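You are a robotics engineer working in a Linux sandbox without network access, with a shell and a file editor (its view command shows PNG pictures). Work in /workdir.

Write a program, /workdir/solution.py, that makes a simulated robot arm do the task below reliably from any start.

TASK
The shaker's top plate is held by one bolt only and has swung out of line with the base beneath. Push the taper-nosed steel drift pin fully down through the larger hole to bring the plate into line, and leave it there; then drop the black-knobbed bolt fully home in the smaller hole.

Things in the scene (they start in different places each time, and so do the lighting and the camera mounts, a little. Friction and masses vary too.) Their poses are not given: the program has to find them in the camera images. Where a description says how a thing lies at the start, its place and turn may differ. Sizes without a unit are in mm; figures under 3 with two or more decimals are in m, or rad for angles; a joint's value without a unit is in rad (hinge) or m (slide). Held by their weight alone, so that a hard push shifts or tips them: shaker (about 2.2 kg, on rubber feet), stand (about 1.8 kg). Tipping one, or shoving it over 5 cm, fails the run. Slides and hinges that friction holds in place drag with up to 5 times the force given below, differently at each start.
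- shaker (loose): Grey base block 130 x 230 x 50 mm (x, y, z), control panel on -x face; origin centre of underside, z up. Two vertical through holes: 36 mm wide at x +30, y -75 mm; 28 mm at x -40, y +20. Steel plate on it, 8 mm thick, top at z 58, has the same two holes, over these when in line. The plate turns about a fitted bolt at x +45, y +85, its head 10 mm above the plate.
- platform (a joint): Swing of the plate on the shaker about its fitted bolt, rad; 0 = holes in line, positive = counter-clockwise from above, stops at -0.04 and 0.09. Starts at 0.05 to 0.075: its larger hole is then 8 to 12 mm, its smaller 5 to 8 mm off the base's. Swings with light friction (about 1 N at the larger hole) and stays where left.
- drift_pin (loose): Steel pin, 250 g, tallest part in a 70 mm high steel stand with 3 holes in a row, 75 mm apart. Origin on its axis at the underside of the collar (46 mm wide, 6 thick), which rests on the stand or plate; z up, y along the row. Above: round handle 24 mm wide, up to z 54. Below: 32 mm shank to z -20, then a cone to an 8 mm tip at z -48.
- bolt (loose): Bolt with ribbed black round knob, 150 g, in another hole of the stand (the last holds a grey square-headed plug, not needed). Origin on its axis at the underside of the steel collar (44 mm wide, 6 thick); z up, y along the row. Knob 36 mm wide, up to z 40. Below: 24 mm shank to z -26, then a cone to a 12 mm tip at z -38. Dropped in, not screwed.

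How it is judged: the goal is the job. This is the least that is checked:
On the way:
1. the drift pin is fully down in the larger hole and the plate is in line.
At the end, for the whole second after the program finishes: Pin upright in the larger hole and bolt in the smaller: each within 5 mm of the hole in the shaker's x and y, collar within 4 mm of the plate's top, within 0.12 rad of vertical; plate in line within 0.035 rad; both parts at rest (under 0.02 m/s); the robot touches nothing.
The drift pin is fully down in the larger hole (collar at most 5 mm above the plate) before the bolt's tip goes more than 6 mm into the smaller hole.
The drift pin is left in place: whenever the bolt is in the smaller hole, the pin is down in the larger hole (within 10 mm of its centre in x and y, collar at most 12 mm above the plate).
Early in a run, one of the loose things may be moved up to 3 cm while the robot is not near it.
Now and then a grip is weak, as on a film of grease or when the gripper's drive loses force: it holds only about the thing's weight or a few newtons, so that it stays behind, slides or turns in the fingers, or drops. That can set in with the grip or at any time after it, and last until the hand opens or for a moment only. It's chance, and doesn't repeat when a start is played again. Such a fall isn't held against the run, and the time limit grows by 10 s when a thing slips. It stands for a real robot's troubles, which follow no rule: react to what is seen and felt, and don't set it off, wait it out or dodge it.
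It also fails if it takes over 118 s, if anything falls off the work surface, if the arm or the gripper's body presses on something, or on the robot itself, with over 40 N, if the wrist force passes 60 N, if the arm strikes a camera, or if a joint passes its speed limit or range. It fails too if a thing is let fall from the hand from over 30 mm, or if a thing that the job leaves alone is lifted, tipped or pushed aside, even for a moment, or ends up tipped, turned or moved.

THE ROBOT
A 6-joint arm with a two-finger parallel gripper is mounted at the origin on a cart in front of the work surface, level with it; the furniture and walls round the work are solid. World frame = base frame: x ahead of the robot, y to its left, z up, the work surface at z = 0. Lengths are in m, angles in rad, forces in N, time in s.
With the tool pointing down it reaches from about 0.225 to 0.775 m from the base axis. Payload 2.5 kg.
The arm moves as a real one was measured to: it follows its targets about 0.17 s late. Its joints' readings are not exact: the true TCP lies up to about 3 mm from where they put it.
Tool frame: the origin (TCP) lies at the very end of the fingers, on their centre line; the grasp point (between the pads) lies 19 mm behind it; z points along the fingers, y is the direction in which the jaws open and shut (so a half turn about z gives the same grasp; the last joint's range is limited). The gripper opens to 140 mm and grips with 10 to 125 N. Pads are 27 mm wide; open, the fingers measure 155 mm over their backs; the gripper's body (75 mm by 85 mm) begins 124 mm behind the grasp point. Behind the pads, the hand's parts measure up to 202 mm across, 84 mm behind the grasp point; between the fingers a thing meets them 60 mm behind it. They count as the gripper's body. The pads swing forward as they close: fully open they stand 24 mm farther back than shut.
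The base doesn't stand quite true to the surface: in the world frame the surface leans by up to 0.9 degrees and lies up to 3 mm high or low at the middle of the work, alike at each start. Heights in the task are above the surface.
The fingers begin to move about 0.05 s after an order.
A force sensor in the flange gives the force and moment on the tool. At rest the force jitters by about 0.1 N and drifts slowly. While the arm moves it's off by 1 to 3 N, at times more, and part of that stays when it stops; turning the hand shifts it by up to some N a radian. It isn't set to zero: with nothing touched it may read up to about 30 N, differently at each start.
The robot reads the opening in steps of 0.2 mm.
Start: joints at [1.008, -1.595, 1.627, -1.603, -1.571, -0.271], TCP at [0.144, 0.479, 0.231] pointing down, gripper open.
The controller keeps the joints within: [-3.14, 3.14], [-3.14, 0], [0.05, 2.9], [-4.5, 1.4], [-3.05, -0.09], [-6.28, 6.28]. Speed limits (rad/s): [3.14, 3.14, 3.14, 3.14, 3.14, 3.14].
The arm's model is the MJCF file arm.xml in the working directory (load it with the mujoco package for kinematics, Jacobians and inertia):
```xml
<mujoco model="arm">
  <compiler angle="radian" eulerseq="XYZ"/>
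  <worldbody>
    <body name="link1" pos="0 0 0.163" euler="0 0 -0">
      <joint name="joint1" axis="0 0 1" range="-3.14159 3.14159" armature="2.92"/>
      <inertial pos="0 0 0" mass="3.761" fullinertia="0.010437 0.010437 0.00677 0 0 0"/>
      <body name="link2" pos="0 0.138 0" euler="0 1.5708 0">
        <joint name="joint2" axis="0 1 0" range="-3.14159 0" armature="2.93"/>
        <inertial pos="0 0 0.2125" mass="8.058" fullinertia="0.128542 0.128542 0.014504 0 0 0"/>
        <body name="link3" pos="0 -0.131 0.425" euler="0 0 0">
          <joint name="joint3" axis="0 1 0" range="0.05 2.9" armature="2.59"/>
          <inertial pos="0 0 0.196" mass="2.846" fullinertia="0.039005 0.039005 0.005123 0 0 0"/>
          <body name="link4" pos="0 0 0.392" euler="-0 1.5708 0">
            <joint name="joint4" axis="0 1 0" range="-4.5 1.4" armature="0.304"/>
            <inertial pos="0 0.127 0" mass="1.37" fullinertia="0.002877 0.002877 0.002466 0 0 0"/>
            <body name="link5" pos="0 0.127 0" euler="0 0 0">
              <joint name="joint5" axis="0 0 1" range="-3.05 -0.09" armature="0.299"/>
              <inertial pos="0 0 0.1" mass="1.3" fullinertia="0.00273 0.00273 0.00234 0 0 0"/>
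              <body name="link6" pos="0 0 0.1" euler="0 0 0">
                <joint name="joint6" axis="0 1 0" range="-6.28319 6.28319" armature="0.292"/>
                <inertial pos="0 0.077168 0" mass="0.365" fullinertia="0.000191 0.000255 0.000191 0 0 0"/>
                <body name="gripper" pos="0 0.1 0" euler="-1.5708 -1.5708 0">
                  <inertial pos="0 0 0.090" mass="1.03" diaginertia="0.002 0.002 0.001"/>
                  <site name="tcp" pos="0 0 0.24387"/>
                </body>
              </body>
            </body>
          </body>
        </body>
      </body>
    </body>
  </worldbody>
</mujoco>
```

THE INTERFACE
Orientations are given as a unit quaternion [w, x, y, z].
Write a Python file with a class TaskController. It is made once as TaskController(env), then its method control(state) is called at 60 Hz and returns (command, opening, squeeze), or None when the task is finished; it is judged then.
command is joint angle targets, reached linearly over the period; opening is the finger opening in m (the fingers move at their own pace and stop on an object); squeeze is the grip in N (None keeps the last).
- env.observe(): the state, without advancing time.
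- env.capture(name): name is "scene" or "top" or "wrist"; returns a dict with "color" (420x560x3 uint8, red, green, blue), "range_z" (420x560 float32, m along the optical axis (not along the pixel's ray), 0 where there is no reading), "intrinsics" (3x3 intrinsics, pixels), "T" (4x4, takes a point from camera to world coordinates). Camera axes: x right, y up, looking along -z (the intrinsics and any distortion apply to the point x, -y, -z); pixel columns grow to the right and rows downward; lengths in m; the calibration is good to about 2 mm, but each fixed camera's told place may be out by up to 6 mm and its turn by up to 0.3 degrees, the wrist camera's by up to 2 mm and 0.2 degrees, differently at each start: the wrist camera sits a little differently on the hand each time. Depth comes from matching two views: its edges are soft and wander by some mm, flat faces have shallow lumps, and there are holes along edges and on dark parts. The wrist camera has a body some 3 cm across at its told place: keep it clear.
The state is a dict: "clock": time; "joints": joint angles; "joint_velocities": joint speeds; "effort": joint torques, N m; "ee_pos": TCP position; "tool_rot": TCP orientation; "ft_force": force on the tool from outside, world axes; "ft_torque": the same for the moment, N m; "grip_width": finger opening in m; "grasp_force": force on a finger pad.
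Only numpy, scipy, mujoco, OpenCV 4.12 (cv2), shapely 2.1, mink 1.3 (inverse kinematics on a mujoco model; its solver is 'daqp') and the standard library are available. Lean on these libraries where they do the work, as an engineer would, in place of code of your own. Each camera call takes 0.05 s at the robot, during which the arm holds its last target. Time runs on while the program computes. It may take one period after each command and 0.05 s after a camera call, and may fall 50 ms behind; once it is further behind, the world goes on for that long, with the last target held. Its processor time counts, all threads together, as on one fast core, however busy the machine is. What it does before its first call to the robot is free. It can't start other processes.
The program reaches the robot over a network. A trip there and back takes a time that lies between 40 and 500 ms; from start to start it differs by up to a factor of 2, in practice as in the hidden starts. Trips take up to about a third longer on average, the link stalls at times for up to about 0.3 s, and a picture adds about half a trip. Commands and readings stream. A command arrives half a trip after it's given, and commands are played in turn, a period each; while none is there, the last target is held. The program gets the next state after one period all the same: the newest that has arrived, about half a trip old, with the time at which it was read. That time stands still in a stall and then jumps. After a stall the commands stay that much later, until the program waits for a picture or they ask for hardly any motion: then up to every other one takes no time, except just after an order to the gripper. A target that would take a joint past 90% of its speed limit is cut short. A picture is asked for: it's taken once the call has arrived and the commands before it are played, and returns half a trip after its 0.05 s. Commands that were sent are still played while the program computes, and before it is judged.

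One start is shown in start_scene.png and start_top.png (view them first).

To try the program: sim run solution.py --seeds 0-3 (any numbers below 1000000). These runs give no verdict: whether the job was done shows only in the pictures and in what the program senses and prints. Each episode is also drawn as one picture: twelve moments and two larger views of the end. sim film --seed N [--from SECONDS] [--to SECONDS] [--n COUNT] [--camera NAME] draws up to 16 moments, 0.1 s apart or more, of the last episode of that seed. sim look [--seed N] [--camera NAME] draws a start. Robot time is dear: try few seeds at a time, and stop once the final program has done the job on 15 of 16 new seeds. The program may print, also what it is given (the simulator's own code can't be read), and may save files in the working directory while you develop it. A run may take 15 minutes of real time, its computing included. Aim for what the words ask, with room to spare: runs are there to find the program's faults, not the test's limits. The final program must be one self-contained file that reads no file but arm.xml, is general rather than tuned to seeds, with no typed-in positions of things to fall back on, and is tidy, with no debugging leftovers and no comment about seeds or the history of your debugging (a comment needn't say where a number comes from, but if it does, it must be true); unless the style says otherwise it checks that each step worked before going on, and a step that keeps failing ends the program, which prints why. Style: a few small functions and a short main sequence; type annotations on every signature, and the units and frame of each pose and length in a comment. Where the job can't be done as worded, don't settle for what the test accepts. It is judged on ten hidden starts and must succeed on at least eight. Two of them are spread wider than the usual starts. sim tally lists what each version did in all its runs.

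```bash
cd /workdir; ls -la; cat arm.xml | head -5; sim --help; nproc
```

View /workdir/start_scene.png

View /workdir/start_top.png

```text
total 600
drwxr-xr-x  3 agent agent   4096 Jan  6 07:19 .
drwxr-xr-x 23 root  root    4096 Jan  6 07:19 ..
-rw-r--r--  1 agent agent   1910 Jan  1  1970 arm.xml
drwxr-xr-x  2 agent agent   4096 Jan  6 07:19 pics
-rw-r--r--  1 agent agent 307678 Jan  1  1970 start_scene.png
-rw-r--r--  1 agent agent 284435 Jan  1  1970 start_top.png
<mujoco model="arm">
  <compiler angle="radian" eulerseq="XYZ"/>
  <worldbody>
    <body name="link1" pos="0 0 0.163" euler="0 0 -0">
      <joint name="joint1" axis="0 0 1" range="-3.14159 3.14159" armature="2.92"/>
usage: sim [-h] {run,look,film,tally} ...

positional arguments:
  {run,look,film,tally}

options:
  -h, --help            show this help message and exit
4
```

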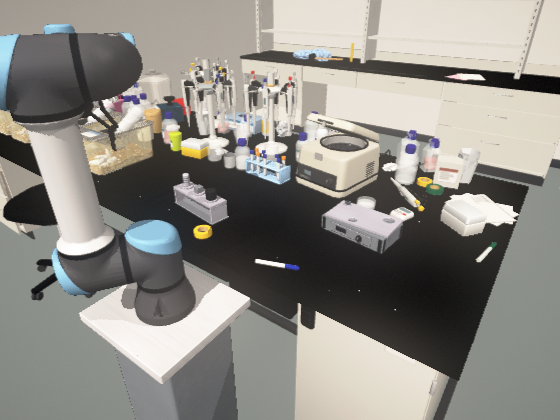

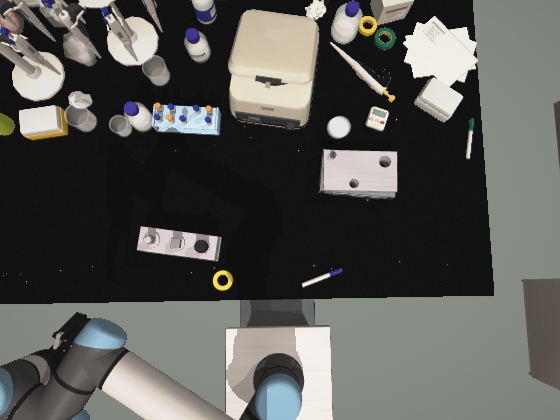

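```bash
cd /workdir; for c in run look film tally; do sim $c --help; done; for s in 1 2 3 4 5 6; do sim look --seed $s --camera top; done; sim look --seed 1 --camera wrist; ls pics; python -c "import matplotlib; print(1)"; python --version
```

```text
usage: sim run [-h] [--seeds SEEDS] [--film] program

positional arguments:
  program

options:
  -h, --help     show this help message and exit
  --seeds SEEDS
  --film
usage: sim look [-h] [--seed SEED] [--camera CAMERA]

options:
  -h, --help       show this help message and exit
  --seed SEED
  --camera CAMERA
usage: sim film [-h] [--seed SEED] [--from START] [--to STOP] [--n N]
                [--camera CAMERA]

options:
  -h, --help       show this help message and exit
  --seed SEED
  --from START
  --to STOP
  --n N
  --camera CAMERA
usage: sim tally [-h] [program]

positional arguments:
  program

options:
  -h, --help  show this help message and exit
picture: /workdir/pics/look_1.png
picture: /workdir/pics/look_2.png
picture: /workdir/pics/look_3.png
picture: /workdir/pics/look_4.png
picture: /workdir/pics/look_5.png
picture: /workdir/pics/look_6.png
picture: /workdir/pics/look_7.png
look_1.png
look_2.png
look_3.png
look_4.png
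look_5.png
look_6.png
look_7.png
Python 3.13.15
Traceback (most recent call last):
  File "<string>", line 1, in <module>
    import matplotlib; print(1)
    ^^^^^^^^^^^^^^^^^
ModuleNotFoundError: No module named 'matplotlib'
```

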